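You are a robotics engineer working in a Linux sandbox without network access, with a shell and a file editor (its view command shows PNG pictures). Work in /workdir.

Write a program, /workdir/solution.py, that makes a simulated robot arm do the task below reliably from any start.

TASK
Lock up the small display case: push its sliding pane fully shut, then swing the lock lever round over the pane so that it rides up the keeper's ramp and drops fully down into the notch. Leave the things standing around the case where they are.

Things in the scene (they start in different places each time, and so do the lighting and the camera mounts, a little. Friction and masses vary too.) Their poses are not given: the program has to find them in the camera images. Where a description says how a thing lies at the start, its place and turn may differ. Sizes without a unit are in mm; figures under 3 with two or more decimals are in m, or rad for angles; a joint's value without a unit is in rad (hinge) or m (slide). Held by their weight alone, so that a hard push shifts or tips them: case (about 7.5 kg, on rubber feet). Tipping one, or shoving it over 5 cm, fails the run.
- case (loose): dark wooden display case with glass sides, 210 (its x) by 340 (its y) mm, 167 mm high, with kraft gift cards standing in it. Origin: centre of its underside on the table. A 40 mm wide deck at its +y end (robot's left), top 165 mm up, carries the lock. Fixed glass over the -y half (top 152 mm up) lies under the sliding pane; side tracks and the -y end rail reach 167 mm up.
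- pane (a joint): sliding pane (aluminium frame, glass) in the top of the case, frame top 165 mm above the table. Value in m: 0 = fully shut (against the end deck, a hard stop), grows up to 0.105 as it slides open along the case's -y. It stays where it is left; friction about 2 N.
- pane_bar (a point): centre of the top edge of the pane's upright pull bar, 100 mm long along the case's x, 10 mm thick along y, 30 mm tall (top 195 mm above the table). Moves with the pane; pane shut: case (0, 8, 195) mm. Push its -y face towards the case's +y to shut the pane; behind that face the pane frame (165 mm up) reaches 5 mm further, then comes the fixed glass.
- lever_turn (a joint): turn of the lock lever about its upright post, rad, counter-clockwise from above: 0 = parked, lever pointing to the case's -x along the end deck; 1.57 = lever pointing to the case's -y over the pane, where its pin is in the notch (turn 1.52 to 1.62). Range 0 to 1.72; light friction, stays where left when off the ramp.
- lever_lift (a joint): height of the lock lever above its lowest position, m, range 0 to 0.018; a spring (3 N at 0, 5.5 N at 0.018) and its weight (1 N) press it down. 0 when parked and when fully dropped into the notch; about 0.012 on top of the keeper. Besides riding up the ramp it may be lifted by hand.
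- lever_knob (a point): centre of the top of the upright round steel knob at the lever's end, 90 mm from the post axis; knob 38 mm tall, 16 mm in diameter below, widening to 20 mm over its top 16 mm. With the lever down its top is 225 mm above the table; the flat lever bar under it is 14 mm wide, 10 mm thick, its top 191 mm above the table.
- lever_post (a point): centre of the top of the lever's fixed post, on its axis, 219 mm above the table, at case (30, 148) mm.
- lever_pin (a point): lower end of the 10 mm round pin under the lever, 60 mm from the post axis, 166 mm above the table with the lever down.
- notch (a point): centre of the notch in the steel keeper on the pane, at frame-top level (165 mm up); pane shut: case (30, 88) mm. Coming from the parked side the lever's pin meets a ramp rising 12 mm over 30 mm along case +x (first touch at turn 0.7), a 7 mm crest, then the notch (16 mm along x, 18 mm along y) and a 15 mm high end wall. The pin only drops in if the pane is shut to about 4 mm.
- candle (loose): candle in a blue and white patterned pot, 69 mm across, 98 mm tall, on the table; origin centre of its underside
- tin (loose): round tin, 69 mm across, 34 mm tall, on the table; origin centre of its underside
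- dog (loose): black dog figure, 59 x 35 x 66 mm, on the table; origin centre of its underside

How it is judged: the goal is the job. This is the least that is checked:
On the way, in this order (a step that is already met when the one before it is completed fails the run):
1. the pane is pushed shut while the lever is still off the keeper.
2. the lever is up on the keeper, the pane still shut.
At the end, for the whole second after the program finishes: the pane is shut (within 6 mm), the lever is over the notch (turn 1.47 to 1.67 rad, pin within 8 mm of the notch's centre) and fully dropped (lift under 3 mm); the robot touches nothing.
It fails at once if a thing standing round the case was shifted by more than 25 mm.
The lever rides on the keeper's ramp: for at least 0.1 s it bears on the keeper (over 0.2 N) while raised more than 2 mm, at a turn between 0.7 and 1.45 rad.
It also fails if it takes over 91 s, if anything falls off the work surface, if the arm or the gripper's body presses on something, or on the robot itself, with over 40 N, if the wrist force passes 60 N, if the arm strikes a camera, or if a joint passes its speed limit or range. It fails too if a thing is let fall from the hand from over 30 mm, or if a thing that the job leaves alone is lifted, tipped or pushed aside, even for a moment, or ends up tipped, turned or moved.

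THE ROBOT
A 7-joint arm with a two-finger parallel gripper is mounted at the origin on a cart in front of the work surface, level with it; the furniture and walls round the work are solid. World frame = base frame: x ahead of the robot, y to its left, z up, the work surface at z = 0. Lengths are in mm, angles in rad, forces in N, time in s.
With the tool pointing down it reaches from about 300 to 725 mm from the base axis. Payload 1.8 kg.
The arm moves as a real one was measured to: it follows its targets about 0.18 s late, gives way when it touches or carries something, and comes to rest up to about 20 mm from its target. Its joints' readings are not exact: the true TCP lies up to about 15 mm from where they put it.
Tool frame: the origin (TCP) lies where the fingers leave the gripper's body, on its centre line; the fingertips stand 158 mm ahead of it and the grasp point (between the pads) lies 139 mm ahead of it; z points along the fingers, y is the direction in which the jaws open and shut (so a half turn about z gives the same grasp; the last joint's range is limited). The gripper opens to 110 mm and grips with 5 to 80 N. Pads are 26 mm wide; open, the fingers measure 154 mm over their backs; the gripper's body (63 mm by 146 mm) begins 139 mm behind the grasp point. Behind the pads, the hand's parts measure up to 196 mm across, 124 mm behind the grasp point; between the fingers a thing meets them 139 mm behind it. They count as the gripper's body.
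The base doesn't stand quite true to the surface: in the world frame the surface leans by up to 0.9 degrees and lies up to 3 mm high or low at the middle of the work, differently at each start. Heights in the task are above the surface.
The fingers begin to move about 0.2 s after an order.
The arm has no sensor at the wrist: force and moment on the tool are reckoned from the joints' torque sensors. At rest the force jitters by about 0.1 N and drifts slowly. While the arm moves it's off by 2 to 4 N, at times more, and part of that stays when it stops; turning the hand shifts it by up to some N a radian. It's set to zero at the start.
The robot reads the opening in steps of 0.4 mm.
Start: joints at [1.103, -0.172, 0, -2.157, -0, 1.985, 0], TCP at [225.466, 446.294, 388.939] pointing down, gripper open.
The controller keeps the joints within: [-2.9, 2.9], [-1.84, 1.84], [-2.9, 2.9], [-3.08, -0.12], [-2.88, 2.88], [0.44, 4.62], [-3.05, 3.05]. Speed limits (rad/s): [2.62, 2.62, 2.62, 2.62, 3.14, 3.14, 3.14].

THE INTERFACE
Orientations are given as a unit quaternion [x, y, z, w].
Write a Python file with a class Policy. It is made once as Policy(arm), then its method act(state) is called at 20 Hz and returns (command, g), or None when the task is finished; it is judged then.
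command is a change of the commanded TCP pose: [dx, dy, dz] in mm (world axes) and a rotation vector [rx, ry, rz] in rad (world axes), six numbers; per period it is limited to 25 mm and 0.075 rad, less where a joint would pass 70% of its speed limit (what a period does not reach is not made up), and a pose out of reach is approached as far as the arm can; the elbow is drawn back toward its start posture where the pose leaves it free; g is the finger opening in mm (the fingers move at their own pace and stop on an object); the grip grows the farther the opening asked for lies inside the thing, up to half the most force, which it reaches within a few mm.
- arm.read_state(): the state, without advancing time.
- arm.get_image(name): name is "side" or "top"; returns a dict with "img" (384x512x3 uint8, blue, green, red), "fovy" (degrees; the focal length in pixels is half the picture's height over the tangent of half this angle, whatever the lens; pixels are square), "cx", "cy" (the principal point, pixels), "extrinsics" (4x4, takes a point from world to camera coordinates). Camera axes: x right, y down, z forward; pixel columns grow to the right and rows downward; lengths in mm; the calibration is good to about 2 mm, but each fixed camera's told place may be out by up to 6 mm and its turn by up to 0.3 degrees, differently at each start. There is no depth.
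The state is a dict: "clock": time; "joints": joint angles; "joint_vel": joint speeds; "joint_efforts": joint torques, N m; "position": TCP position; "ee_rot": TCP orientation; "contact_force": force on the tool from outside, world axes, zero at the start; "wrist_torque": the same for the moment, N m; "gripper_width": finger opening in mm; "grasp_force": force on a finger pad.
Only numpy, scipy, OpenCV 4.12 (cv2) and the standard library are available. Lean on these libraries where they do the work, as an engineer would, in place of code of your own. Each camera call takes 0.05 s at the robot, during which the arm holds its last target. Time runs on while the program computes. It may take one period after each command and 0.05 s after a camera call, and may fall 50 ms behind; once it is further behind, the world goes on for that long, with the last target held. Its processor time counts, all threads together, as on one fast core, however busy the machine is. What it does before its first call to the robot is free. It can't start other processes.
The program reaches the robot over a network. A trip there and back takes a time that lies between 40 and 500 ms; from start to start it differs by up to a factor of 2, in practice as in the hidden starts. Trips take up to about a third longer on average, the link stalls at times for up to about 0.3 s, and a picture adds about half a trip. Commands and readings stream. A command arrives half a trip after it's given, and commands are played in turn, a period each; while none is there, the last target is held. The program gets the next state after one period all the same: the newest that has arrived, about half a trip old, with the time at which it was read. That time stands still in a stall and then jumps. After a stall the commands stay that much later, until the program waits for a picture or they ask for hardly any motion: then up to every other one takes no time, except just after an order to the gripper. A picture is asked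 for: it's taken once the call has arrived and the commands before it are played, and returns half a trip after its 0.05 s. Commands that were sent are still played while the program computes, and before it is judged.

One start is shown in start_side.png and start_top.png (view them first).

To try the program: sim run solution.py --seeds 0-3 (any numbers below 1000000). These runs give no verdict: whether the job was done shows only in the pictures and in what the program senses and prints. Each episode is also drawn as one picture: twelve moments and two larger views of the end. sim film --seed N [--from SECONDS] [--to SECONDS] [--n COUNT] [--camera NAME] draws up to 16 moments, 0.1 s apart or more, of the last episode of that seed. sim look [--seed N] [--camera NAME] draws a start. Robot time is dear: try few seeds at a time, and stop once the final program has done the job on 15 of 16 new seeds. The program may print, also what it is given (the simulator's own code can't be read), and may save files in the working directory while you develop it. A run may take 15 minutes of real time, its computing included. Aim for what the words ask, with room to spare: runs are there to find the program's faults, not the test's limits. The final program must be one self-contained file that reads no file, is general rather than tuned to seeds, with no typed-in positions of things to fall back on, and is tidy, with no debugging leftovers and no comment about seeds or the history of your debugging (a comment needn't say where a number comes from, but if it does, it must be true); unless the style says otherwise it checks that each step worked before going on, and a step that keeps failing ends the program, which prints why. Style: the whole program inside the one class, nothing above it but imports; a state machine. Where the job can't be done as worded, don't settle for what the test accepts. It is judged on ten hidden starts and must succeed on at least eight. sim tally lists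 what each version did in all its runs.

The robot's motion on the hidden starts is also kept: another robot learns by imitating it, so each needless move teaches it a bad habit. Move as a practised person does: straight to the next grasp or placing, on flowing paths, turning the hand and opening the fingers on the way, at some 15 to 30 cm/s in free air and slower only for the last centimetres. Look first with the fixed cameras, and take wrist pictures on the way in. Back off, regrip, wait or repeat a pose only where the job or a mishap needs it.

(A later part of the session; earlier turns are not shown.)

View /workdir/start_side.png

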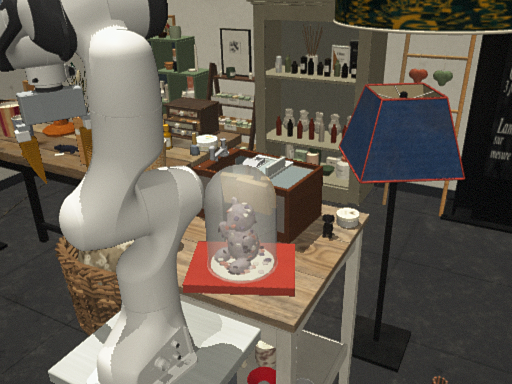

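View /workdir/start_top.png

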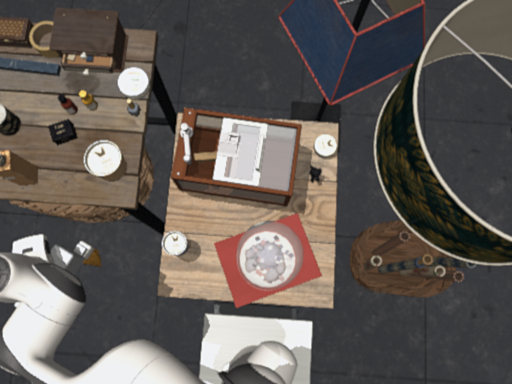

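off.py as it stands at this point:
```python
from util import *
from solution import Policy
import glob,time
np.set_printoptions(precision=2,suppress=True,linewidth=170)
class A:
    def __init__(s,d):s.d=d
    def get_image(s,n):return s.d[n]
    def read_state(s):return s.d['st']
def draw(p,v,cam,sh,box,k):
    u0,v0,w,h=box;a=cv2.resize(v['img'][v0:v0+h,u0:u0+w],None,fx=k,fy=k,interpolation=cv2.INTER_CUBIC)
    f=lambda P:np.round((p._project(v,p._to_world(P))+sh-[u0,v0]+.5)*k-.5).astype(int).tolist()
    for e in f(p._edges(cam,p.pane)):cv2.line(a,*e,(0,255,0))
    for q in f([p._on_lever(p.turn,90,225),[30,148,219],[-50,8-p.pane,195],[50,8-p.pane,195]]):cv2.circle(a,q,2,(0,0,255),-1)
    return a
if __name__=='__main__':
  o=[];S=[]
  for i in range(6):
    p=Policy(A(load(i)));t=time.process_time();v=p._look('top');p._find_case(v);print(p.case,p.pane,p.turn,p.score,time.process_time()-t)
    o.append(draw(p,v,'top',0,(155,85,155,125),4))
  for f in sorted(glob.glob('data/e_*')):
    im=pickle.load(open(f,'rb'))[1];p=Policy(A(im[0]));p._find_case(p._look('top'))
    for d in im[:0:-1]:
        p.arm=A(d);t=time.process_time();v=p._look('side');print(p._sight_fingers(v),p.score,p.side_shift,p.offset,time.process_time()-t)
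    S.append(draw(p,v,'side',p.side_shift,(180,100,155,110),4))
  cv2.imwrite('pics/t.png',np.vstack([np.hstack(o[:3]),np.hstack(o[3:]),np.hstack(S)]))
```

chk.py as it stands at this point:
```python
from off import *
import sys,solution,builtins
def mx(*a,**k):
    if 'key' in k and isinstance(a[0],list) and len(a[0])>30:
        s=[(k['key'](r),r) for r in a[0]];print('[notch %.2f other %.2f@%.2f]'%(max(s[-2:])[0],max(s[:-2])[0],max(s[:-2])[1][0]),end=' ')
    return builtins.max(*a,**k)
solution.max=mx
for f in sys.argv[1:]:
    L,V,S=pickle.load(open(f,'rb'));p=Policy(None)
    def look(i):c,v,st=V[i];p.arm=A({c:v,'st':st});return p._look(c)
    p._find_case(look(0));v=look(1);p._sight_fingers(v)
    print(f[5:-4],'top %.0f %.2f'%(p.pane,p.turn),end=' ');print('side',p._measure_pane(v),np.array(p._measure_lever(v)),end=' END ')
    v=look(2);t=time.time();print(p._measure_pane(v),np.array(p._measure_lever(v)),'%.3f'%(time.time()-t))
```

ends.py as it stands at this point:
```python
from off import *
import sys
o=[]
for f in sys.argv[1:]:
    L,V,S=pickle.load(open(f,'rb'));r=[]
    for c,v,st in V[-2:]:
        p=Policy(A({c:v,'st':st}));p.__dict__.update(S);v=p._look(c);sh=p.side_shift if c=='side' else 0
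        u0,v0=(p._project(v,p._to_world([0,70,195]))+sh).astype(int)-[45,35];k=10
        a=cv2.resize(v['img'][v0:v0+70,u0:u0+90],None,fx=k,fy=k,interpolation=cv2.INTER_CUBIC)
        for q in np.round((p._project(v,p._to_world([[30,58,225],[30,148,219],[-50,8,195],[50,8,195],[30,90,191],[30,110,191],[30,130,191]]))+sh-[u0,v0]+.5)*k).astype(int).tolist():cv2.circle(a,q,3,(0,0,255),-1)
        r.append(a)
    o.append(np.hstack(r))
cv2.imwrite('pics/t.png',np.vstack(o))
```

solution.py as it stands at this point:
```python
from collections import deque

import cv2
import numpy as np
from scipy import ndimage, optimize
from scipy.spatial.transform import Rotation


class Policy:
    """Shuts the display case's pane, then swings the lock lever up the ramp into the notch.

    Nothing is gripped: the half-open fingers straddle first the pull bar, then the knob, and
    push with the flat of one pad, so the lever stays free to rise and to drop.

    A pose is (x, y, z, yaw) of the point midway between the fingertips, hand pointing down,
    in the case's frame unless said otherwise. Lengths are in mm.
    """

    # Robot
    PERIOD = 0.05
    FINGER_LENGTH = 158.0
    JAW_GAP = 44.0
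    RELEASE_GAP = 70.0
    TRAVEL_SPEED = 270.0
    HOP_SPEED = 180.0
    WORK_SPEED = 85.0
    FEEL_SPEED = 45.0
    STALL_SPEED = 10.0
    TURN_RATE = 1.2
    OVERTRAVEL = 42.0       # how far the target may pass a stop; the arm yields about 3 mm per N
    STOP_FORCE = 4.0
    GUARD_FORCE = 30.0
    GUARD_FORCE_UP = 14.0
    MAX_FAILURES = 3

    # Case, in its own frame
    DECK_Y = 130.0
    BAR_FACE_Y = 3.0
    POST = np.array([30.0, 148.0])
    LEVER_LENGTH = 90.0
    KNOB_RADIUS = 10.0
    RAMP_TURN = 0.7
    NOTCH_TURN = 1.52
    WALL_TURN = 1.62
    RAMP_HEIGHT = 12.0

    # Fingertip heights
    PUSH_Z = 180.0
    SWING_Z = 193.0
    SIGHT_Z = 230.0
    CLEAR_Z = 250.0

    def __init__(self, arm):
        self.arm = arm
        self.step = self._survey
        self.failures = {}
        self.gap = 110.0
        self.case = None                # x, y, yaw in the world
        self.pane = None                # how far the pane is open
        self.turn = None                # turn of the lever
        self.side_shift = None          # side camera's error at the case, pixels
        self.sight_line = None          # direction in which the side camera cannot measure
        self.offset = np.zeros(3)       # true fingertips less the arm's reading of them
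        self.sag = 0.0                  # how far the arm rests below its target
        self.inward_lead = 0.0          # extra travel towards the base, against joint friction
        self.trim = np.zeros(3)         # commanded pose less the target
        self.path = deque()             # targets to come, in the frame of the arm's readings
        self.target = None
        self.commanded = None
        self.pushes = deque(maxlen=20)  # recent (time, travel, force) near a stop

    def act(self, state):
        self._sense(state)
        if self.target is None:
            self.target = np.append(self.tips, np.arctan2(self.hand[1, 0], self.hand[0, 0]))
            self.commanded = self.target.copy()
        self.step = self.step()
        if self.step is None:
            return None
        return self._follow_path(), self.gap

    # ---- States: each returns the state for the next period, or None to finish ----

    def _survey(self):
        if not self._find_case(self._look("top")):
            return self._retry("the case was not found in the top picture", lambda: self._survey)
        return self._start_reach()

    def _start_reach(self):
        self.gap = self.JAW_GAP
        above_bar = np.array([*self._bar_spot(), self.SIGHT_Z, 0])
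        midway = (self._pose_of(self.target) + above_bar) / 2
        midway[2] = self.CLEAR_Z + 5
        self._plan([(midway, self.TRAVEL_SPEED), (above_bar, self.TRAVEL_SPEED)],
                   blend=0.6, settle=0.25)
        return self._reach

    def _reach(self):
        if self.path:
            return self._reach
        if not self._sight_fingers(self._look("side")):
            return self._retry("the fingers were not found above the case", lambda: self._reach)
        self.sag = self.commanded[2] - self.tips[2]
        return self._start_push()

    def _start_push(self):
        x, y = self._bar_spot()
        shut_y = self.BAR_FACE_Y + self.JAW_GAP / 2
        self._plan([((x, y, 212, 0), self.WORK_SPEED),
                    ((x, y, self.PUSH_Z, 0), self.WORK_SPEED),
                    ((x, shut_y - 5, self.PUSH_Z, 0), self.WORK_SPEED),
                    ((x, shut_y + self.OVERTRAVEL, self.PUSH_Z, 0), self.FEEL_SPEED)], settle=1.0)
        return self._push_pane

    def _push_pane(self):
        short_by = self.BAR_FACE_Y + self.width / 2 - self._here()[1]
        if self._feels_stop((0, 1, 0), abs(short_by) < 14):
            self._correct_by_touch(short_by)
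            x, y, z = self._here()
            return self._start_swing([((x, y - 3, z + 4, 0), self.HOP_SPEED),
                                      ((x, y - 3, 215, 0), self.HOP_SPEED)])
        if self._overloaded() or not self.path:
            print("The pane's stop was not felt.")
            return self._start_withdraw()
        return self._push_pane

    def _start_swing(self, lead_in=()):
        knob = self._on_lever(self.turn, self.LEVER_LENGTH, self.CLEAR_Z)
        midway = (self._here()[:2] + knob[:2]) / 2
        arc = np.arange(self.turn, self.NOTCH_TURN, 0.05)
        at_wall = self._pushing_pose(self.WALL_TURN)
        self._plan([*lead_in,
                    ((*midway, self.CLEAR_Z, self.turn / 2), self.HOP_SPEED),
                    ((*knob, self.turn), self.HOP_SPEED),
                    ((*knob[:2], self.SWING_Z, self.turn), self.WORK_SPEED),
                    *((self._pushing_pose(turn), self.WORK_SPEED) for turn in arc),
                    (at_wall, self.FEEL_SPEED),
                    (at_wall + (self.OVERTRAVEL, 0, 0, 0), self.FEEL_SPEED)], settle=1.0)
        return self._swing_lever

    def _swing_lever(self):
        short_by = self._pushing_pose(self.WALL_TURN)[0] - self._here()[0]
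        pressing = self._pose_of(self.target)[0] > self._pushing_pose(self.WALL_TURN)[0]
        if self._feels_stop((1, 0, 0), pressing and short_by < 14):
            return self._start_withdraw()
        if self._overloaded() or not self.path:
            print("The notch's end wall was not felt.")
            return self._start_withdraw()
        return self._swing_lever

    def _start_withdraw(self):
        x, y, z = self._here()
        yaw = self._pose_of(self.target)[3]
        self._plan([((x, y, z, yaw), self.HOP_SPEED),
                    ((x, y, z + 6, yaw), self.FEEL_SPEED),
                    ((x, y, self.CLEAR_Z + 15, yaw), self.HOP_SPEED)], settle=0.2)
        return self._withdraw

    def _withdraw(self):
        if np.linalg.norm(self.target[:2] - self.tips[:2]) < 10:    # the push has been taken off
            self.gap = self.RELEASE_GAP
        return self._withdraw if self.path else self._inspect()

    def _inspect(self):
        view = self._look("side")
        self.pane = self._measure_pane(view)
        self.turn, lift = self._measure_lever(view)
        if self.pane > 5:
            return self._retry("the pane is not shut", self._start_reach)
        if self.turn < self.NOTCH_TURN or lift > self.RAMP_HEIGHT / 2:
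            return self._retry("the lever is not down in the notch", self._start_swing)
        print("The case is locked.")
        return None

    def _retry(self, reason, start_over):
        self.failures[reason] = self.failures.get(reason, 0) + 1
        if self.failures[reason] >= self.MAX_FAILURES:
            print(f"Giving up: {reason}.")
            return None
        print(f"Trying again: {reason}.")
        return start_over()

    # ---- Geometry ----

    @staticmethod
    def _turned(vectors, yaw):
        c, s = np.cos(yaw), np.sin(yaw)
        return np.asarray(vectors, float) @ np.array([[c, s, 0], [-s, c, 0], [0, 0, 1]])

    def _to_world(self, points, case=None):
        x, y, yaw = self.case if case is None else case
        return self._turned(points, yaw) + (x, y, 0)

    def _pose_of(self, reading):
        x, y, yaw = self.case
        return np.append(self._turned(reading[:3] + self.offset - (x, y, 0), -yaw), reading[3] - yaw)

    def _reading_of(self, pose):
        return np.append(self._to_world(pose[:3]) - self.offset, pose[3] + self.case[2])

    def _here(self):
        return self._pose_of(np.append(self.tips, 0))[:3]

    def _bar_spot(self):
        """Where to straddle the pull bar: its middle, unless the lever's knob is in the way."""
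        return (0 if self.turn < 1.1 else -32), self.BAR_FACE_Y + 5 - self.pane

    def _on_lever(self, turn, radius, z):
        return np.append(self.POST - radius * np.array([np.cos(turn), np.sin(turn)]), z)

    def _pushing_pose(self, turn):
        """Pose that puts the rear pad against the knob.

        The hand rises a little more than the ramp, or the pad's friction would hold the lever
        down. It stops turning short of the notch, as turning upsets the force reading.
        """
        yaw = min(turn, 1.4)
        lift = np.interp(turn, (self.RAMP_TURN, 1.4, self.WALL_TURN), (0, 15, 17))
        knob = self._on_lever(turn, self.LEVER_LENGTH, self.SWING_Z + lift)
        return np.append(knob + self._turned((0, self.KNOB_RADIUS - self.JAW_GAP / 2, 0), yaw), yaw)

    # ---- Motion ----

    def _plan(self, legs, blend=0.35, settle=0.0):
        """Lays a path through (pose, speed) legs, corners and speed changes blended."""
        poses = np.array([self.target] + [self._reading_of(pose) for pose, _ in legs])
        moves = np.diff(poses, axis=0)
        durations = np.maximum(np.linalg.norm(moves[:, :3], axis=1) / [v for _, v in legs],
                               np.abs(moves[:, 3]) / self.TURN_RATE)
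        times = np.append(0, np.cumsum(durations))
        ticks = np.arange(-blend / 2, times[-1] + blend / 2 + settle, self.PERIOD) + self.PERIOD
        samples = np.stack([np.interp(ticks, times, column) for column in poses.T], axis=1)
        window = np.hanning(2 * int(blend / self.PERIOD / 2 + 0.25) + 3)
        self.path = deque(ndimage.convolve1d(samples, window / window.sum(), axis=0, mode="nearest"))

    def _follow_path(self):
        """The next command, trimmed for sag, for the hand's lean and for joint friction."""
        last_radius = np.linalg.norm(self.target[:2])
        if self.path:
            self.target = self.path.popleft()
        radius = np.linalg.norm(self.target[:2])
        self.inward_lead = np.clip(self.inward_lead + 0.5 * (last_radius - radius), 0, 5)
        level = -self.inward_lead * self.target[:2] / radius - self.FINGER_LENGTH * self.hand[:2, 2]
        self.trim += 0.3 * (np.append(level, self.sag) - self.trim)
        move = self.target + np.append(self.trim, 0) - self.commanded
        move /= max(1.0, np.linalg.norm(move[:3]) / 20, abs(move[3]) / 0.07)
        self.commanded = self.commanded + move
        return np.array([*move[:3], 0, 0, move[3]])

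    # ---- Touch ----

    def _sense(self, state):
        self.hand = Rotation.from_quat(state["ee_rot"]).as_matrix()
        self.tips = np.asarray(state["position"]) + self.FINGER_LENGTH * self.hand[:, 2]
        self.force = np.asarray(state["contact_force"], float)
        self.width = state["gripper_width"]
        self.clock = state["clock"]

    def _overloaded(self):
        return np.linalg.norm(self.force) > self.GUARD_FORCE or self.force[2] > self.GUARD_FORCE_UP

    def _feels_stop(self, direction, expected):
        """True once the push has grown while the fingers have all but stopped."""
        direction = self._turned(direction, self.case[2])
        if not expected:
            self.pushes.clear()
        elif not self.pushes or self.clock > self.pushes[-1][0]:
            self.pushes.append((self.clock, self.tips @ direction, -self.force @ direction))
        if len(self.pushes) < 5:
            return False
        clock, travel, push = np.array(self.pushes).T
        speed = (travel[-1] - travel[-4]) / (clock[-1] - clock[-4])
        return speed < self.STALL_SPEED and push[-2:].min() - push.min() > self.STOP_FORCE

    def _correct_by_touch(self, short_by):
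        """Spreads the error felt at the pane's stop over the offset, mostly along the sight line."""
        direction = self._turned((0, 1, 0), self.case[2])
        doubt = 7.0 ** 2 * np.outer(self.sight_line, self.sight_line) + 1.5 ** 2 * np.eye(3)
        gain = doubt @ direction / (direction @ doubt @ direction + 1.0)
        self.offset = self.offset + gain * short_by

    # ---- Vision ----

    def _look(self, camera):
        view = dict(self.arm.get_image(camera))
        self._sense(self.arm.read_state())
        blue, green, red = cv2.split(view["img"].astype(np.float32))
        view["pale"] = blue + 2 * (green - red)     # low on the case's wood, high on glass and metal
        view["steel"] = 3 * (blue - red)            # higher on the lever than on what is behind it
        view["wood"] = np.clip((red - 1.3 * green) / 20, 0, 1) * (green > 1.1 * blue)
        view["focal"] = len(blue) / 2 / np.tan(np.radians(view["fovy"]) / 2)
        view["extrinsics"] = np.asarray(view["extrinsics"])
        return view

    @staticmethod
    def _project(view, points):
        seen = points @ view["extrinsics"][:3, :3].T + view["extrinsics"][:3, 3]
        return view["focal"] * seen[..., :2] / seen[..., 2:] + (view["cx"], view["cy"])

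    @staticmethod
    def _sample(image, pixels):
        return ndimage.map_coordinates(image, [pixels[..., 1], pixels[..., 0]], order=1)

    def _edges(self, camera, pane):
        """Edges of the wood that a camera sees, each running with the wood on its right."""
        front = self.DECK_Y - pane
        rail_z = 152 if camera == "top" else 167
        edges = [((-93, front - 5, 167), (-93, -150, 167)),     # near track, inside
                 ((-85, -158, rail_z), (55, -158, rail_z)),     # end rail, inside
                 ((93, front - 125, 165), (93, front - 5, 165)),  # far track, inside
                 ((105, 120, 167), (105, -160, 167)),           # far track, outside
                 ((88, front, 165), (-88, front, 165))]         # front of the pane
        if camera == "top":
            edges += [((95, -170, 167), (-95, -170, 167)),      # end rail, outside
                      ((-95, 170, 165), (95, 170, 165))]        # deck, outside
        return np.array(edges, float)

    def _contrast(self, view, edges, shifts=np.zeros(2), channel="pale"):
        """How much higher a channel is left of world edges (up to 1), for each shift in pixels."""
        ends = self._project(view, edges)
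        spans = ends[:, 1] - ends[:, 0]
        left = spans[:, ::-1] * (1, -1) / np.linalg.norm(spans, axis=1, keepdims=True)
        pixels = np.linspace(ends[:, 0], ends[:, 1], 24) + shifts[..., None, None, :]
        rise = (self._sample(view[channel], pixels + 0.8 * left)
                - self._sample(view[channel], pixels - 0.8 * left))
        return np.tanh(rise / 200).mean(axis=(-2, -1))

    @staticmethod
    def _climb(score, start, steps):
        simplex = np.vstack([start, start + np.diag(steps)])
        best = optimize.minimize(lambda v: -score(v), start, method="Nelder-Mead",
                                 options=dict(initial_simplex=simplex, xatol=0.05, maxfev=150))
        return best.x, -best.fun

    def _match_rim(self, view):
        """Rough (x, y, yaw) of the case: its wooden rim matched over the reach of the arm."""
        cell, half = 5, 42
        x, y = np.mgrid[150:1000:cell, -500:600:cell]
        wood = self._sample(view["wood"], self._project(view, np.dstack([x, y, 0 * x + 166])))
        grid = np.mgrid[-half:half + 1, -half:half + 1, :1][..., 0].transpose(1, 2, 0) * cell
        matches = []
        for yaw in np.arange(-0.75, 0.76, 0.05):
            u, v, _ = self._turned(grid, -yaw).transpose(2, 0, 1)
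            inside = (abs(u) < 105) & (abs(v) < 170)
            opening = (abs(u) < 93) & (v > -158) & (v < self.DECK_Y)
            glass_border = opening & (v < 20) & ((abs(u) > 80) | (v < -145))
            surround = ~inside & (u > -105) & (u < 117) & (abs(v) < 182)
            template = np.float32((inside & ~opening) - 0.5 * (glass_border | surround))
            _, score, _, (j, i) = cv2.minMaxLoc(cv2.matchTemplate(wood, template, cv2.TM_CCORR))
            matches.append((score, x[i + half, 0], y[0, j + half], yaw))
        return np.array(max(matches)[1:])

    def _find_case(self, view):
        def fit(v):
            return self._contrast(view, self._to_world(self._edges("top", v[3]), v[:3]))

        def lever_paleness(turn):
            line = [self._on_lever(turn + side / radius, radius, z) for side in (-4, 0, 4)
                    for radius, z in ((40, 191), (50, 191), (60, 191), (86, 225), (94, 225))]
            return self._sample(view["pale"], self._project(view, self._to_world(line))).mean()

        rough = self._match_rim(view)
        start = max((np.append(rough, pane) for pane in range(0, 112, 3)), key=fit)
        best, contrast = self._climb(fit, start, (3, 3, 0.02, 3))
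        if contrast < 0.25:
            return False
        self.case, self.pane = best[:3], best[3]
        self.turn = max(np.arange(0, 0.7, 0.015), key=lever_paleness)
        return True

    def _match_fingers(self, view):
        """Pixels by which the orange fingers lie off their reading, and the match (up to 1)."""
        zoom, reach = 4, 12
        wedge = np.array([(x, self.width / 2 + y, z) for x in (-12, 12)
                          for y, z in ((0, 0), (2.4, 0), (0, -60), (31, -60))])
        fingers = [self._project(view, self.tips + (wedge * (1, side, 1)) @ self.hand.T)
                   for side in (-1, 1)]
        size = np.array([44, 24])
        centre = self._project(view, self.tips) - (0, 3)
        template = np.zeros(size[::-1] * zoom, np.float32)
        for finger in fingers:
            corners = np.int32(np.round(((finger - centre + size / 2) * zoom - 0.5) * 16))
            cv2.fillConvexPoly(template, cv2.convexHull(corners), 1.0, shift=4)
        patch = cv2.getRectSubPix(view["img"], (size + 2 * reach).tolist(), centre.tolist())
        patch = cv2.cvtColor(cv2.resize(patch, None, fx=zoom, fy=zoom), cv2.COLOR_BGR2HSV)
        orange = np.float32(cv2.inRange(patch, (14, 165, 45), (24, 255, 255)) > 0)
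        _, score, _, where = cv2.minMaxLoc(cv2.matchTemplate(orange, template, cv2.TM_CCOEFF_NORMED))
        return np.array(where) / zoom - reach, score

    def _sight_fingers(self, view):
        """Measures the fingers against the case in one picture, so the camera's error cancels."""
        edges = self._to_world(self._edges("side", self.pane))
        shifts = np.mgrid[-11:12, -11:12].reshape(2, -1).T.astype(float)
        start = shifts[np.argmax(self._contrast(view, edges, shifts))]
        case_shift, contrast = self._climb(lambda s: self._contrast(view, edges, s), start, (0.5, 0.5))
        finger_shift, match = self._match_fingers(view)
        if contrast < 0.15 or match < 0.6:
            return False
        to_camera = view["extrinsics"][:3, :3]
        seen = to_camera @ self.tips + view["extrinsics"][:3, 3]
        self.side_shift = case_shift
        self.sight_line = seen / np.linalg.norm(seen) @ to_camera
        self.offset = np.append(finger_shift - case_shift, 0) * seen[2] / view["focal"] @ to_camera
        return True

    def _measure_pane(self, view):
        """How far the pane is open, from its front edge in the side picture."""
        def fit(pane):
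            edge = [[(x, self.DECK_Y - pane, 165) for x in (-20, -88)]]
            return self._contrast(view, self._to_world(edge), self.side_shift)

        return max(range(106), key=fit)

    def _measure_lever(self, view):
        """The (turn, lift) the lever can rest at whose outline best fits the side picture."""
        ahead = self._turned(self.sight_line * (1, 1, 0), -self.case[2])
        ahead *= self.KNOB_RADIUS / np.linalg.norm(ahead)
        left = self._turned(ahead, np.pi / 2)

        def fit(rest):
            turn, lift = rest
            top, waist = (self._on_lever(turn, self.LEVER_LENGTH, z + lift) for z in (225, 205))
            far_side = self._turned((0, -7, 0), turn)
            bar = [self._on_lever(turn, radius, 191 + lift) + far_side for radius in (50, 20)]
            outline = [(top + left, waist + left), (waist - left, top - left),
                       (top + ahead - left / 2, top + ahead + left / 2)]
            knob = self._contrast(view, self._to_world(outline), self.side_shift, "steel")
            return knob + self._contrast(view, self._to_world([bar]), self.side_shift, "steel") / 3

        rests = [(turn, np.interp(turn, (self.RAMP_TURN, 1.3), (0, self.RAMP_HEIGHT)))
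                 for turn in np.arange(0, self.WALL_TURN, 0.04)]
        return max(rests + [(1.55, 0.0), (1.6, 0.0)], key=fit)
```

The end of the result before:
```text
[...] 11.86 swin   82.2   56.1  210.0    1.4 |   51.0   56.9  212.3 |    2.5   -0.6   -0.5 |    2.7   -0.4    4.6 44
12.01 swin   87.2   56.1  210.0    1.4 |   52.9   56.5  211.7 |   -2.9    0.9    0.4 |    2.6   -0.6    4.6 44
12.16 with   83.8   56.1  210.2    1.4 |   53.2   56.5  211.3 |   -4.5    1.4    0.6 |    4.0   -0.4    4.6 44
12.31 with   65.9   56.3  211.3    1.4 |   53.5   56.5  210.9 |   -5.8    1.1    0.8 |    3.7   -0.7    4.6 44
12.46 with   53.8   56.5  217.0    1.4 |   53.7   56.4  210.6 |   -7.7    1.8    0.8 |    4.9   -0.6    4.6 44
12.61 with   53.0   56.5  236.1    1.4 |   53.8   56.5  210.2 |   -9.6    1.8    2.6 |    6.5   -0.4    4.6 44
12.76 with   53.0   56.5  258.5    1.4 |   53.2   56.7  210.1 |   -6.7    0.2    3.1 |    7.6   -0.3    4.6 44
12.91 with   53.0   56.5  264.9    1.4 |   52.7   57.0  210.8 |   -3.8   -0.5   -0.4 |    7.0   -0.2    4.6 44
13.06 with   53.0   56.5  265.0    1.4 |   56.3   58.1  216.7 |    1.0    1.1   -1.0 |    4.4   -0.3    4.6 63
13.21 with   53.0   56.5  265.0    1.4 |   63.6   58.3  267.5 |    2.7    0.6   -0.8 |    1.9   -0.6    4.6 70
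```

```bash
cd /workdir; cat > ends.py <<'E'
from off import *
import sys
o=[];k=int(sys.argv[1]);n=int(sys.argv[2])
for f in sys.argv[3:]:
    L,V,S=pickle.load(open(f,'rb'))
    for c,v,st in ([V[2],V[-1]] if len(V)>3 else V[-1:]):
        p=Policy(A({c:v,'st':st}));p.__dict__.update(S);v=p._look(c);sh=p.side_shift if c=='side' else 0
        u0,v0=(p._project(v,p._to_world([0,70,195]))+sh).astype(int)-[40,22]
        a=cv2.resize(v['img'][v0:v0+54,u0:u0+80],None,fx=k,fy=k,interpolation=cv2.INTER_CUBIC)
        for q in np.round((p._project(v,p._to_world([[33,58,225],[30,148,219],[-50,8,195],[50,8,195],[32,110,191],[-88,130,165],[-55,130,165],[-20,130,165],[90,-2,165]]))+sh-[u0,v0]+.5)*k).astype(int).tolist():cv2.circle(a,q,2,(0,0,255),-1)
        cv2.putText(a,f[5:-4],(5,18),0,.6,(0,255,0),2);o.append(a)
while len(o)%n:o.append(o[0]*0)
cv2.imwrite('pics/t.png',np.vstack([np.hstack(o[i:i+n]) for i in range(0,len(o),n)]))
E
python3 ends.py 11 2 data/r_*
```

View /workdir/pics/t.png

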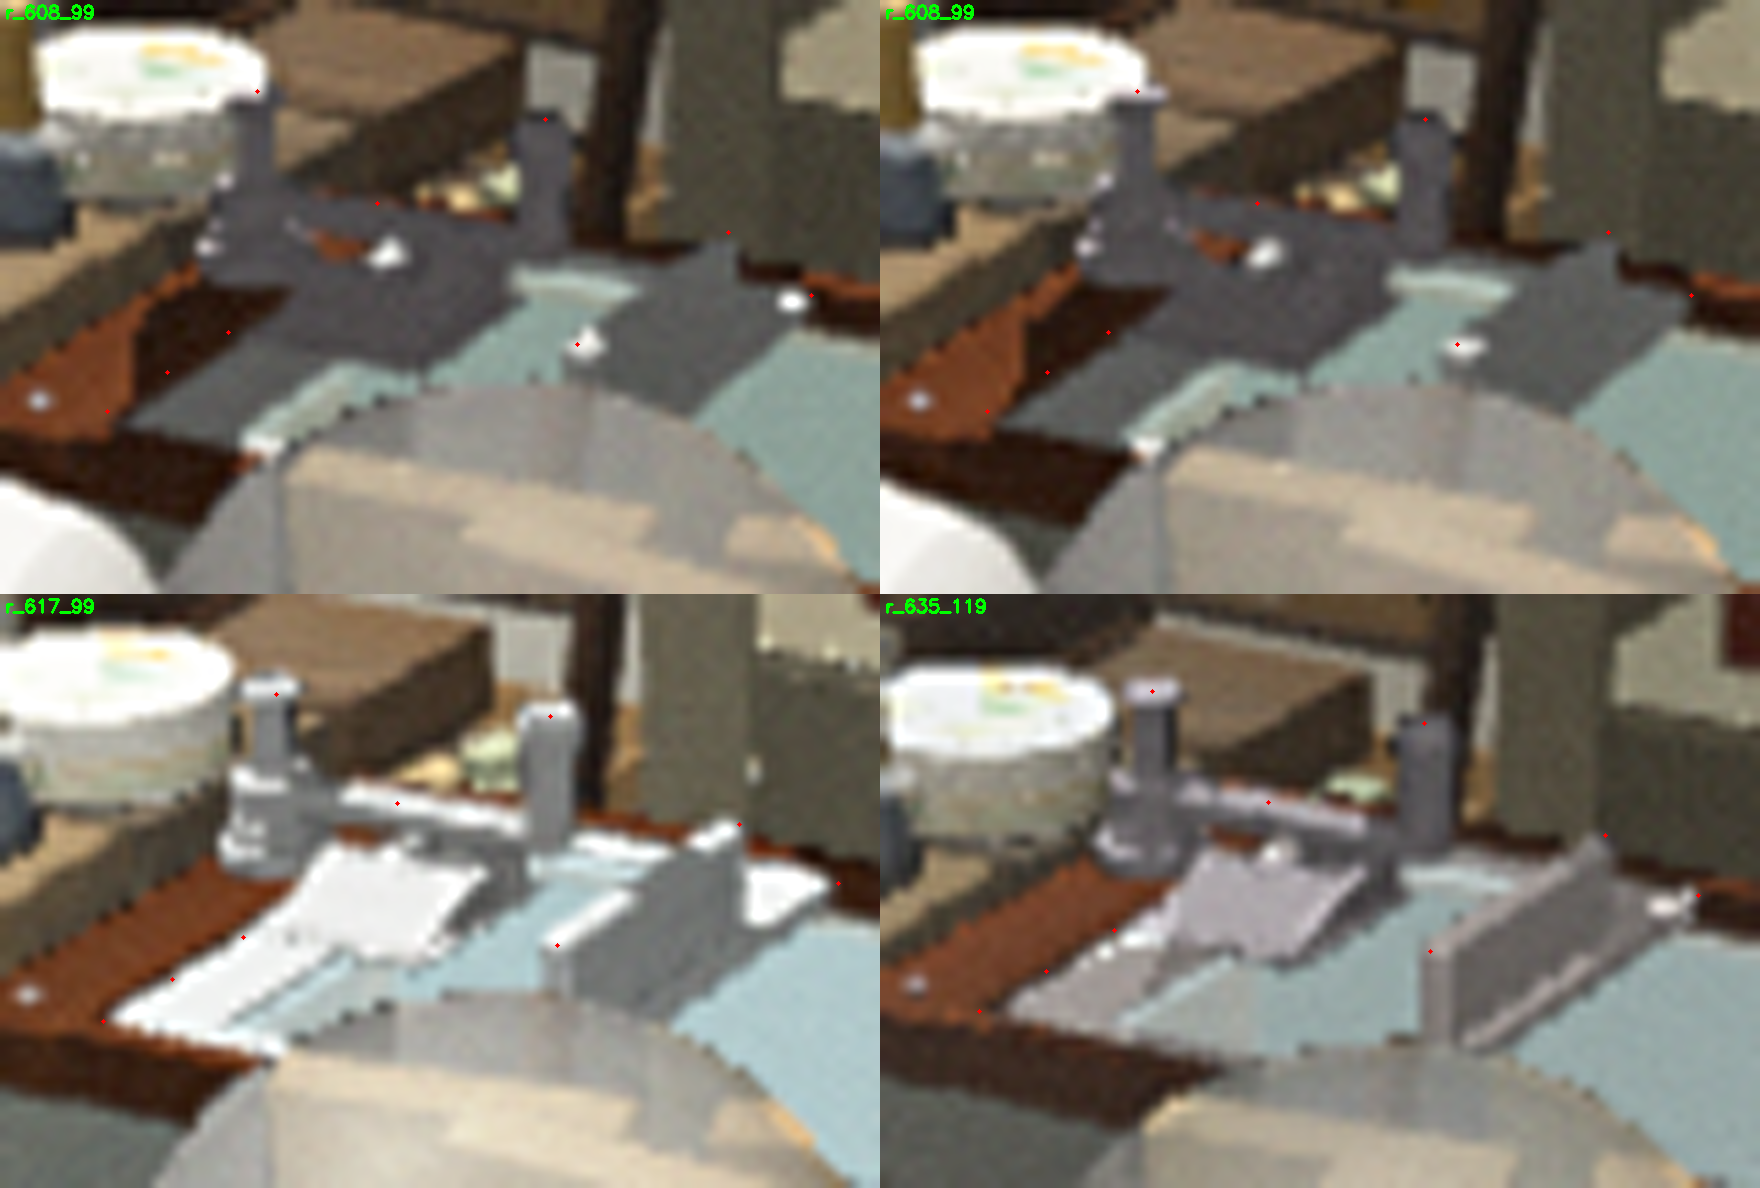

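```bash
cd /workdir; head -9 ed.py > ed2.py; cat >> ed2.py <<'E'
rep("    JAW_GAP = 44.0\n    RELEASE_GAP = 70.0\n","    JAW_GAP = 48.0\n    WIDE_GAP = 88.0         # puts the leading finger outside the circle the knob moves on\n    RELEASE_OPENING = 22.0\n")
rep("PUSH_Z = 180.0","PUSH_Z = 181.0");rep("    SWING_Z = 193.0\n","    SWING_Z = 196.0\n    OVER_BAR_Z = 209.0\n")
rep("CLEAR_Z = 250.0","CLEAR_Z = 252.0")
rep("# turn of the lever\n","# turn of the lever as first seen\n        self.push_x = 0.0               # where along the pull bar to push\n        self.swing_gap = self.JAW_GAP\n")
between("        self.sag = 0.0","        self.path =","")
rep("        self.sag = self.commanded[2] - self.tips[2]\n","")
between("    def _follow_path","        move /=",'''    def _follow_path(self):
        if self.path:
            self.target = self.path.popleft()
        move = self.target - self.commanded
''')
between("            x, y, z = self._here()\n            return self._start_swing","        if self._overloaded","            return self._start_swing()\n")
between("    def _start_swing","                    *((self._push",'''    def _start_swing(self):
        self.gap = self.swing_gap
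        x, y, z = self._here()
        landing = self._pushing_pose(self.turn, clearance=12)
        arc = np.arange(self.turn, self.NOTCH_TURN, 0.05)
        at_wall = self._pushing_pose(self.WALL_TURN)
        self._plan([((x, y - 3, z + 4, 0), self.HOP_SPEED),
                    ((x, y - 3, self.OVER_BAR_Z + 6, 0), self.HOP_SPEED),
                    ((*(landing[:2] + (x, y)) / 2, self.CLEAR_Z, self.turn / 2), self.HOP_SPEED),
                    ((*landing[:2], self.CLEAR_Z, self.turn), self.HOP_SPEED),
                    (landing, self.WORK_SPEED),
''')
between("        short_by = self._pushing_pose","            return self._start_withdraw",'''        wall_x = self._pushing_pose(self.WALL_TURN)[0]
        near_wall = self._pose_of(self.target)[0] > wall_x and self._here()[0] > wall_x - 14
        if self._feels_stop((1, 0, 0), near_wall):
''')
rep("self.gap = self.RELEASE_GAP","self.gap = self.swing_gap + self.RELEASE_OPENING")
between("    def _inspect","    def _retry",'''    def _inspect(self):
        """The pin only drops if the pane is quite shut, so the pane need only look about shut."""
        view = self._look("side")
        self.pane = self._measure_pane(view)
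        turn, lift = self._measure_lever(view)
        if self.pane > 14:
            fault = "the pane is not shut"
        elif turn < self.NOTCH_TURN or lift > 0:
            fault = "the lever is not down in the notch"
        else:
            print("The case is locked.")
            return None
        # Push at the end of the bar away from the knob, then gather the knob wherever it was left.
        self.push_x = -32.0 if turn > 1.25 else 32.0
        self.swing_gap = self.WIDE_GAP
        return self._retry(fault, self._start_reach)

''')
between("    def _bar_spot","    def _on_lever",'''    def _bar_spot(self):
        return self.push_x, self.BAR_FACE_Y + 5 - self.pane

''')
rep("(x, y, 212, 0)","(x, y, self.OVER_BAR_Z, 0)")
rep("def _pushing_pose(self, turn):","def _pushing_pose(self, turn, clearance=0.0):")
rep("rear pad against the knob.","rear pad against the knob, or a clearance behind it.")
between("        lift = np.interp(turn, (self.RAMP_TURN, 1.4","    # ---- Motion",'''        z = self.SWING_Z + np.interp(turn, (self.RAMP_TURN, 1.4, self.WALL_TURN), (0, 15, 17))
        if self.swing_gap == self.WIDE_GAP:     # the leading finger then passes over the pull bar
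            z = max(z, self.OVER_BAR_Z)
        lead = self.swing_gap / 2 - self.KNOB_RADIUS - clearance
        knob = self._on_lever(turn, self.LEVER_LENGTH, z)
        return np.append(knob + self._turned((0, -lead, 0), yaw), yaw)

''')
rep("for x in (-20, -88)]]","for x in (88, -88)]]")
rep('''        left = self._turned(ahead, np.pi / 2)
''','''        left = self._turned(ahead, np.pi / 2)
        # The surface leans a little: take the height afresh from the shut pane's corner by the lock.
        corner = self._to_world([((-20, self.DECK_Y, 165), (-88, self.DECK_Y, 165)),
                                 ((-93, 125, 167), (-93, 70, 167))])
        shifts = self.side_shift + np.linspace((0, -1.25), (0, 1.25), 11)
        shift = shifts[np.argmax(self._contrast(view, corner, shifts))]
''')
rep('self._to_world(outline), self.side_shift','self._to_world(outline), shift');rep('[bar]), self.side_shift','[bar]), shift')
open('solution.py','w').write(s)
E
python3 ed2.py; python3 chk.py data/r_*; mkdir -p data/old; mv data/r_* data/old
cat solution.py wrap.txt > dbg.py; sim run dbg.py --seeds 5-10; python3 chk.py data/r_*; python3 ends.py 8 3 data/r_*
```

View /workdir/pics/t.png

```text
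r_608_99 top 84 0.24 [notch -0.31 other 0.31@0.56] side 81 [0.56 0.  ] END [notch 0.33 other 0.20@0.56] 4 [1.6 0. ] 0.016
r_617_99 top 86 0.14 [notch -0.25 other 0.32@0.64] side 80 [0.64 0.  ] END [notch 0.51 other 0.12@0.68] 0 [1.6 0. ] 0.016
r_635_119 top 101 0.07 [notch -0.10 other 0.29@0.68] side 100 [0.68 0.  ] END [notch 0.41 other 0.16@0.68] 1 [1.6 0. ] 0.016
seed 5: stopped at 0.56 s: the program stopped with an error, or used up its computing time (0.56 s)
  peaks (forces smoothed over 0.04 s; joint_speed as a share of its limit): {'wrist_N': 0.04, 'joint_speed': 0.0}
  printed:
    Traceback (most recent call last):
      File "/workdir/dbg.py", line 450, in act
        s.L.append((st['clock'],a,s._pose_of(s.target),s._here(),s._turned(s.force,-s.case[2]),s._turned(s.trim,-s.case[2]),s.width))
                                                                                                         ^^^^^^
    AttributeError: 'Policy' object has no attribute 'trim'
seed 6: stopped at 0.43 s: the program stopped with an error, or used up its computing time (0.43 s)
  peaks (forces smoothed over 0.04 s; joint_speed as a share of its limit): {'wrist_N': 0.03, 'joint_speed': 0.0}
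  printed:
    Traceback (most recent call last):
      File "/workdir/dbg.py", line 450, in act
        s.L.append((st['clock'],a,s._pose_of(s.target),s._here(),s._turned(s.force,-s.case[2]),s._turned(s.trim,-s.case[2]),s.width))
                                                                                                         ^^^^^^
    AttributeError: 'Policy' object has no attribute 'trim'
seed 7: stopped at 0.51 s: the program stopped with an error, or used up its computing time (0.51 s)
  peaks (forces smoothed over 0.04 s; joint_speed as a share of its limit): {'wrist_N': 0.08, 'joint_speed': 0.0}
  printed:
    Traceback (most recent call last):
      File "/workdir/dbg.py", line 450, in act
        s.L.append((st['clock'],a,s._pose_of(s.target),s._here(),s._turned(s.force,-s.case[2]),s._turned(s.trim,-s.case[2]),s.width))
                                                                                                         ^^^^^^
    AttributeError: 'Policy' object has no attribute 'trim'
seed 8: stopped at 0.63 s: the program stopped with an error, or used up its computing time (0.63 s)
  peaks (forces smoothed over 0.04 s; joint_speed as a share of its limit): {'wrist_N': 0.05, 'joint_speed': 0.0}
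  printed:
    Traceback (most recent call last):
      File "/workdir/dbg.py", line 450, in act
        s.L.append((st['clock'],a,s._pose_of(s.target),s._here(),s._turned(s.force,-s.case[2]),s._turned(s.trim,-s.case[2]),s.width))
                                                                                                         ^^^^^^
    AttributeError: 'Policy' object has no attribute 'trim'
seed 9: stopped at 0.57 s: the program stopped with an error, or used up its computing time (0.57 s)
  peaks (forces smoothed over 0.04 s; joint_speed as a share of its limit): {'wrist_N': 0.04, 'joint_speed': 0.0}
  printed:
    Traceback (most recent call last):
      File "/workdir/dbg.py", line 450, in act
        s.L.append((st['clock'],a,s._pose_of(s.target),s._here(),s._turned(s.force,-s.case[2]),s._turned(s.trim,-s.case[2]),s.width))
                                                                                                         ^^^^^^
    AttributeError: 'Policy' object has no attribute 'trim'
seed 10: stopped at 0.45 s: the program stopped with an error, or used up its computing time (0.45 s)
  peaks (forces smoothed over 0.04 s; joint_speed as a share of its limit): {'wrist_N': 0.06, 'joint_speed': 0.0}
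  printed:
    Traceback (most recent call last):
      File "/workdir/dbg.py", line 450, in act
        s.L.append((st['clock'],a,s._pose_of(s.target),s._here(),s._turned(s.force,-s.case[2]),s._turned(s.trim,-s.case[2]),s.width))
                                                                                                         ^^^^^^
    AttributeError: 'Policy' object has no attribute 'trim'
6 run
Traceback (most recent call last):
  File "/workdir/chk.py", line 9, in <module>
    L,V,S=pickle.load(open(f,'rb'));p=Policy(None)
                      ~~~~^^^^^^^^
FileNotFoundError: [Errno 2] No such file or directory: 'data/r_*'
Traceback (most recent call last):
  File "/workdir/ends.py", line 5, in <module>
    L,V,S=pickle.load(open(f,'rb'))
                      ~~~~^^^^^^^^
FileNotFoundError: [Errno 2] No such file or directory: 'data/r_*'
```

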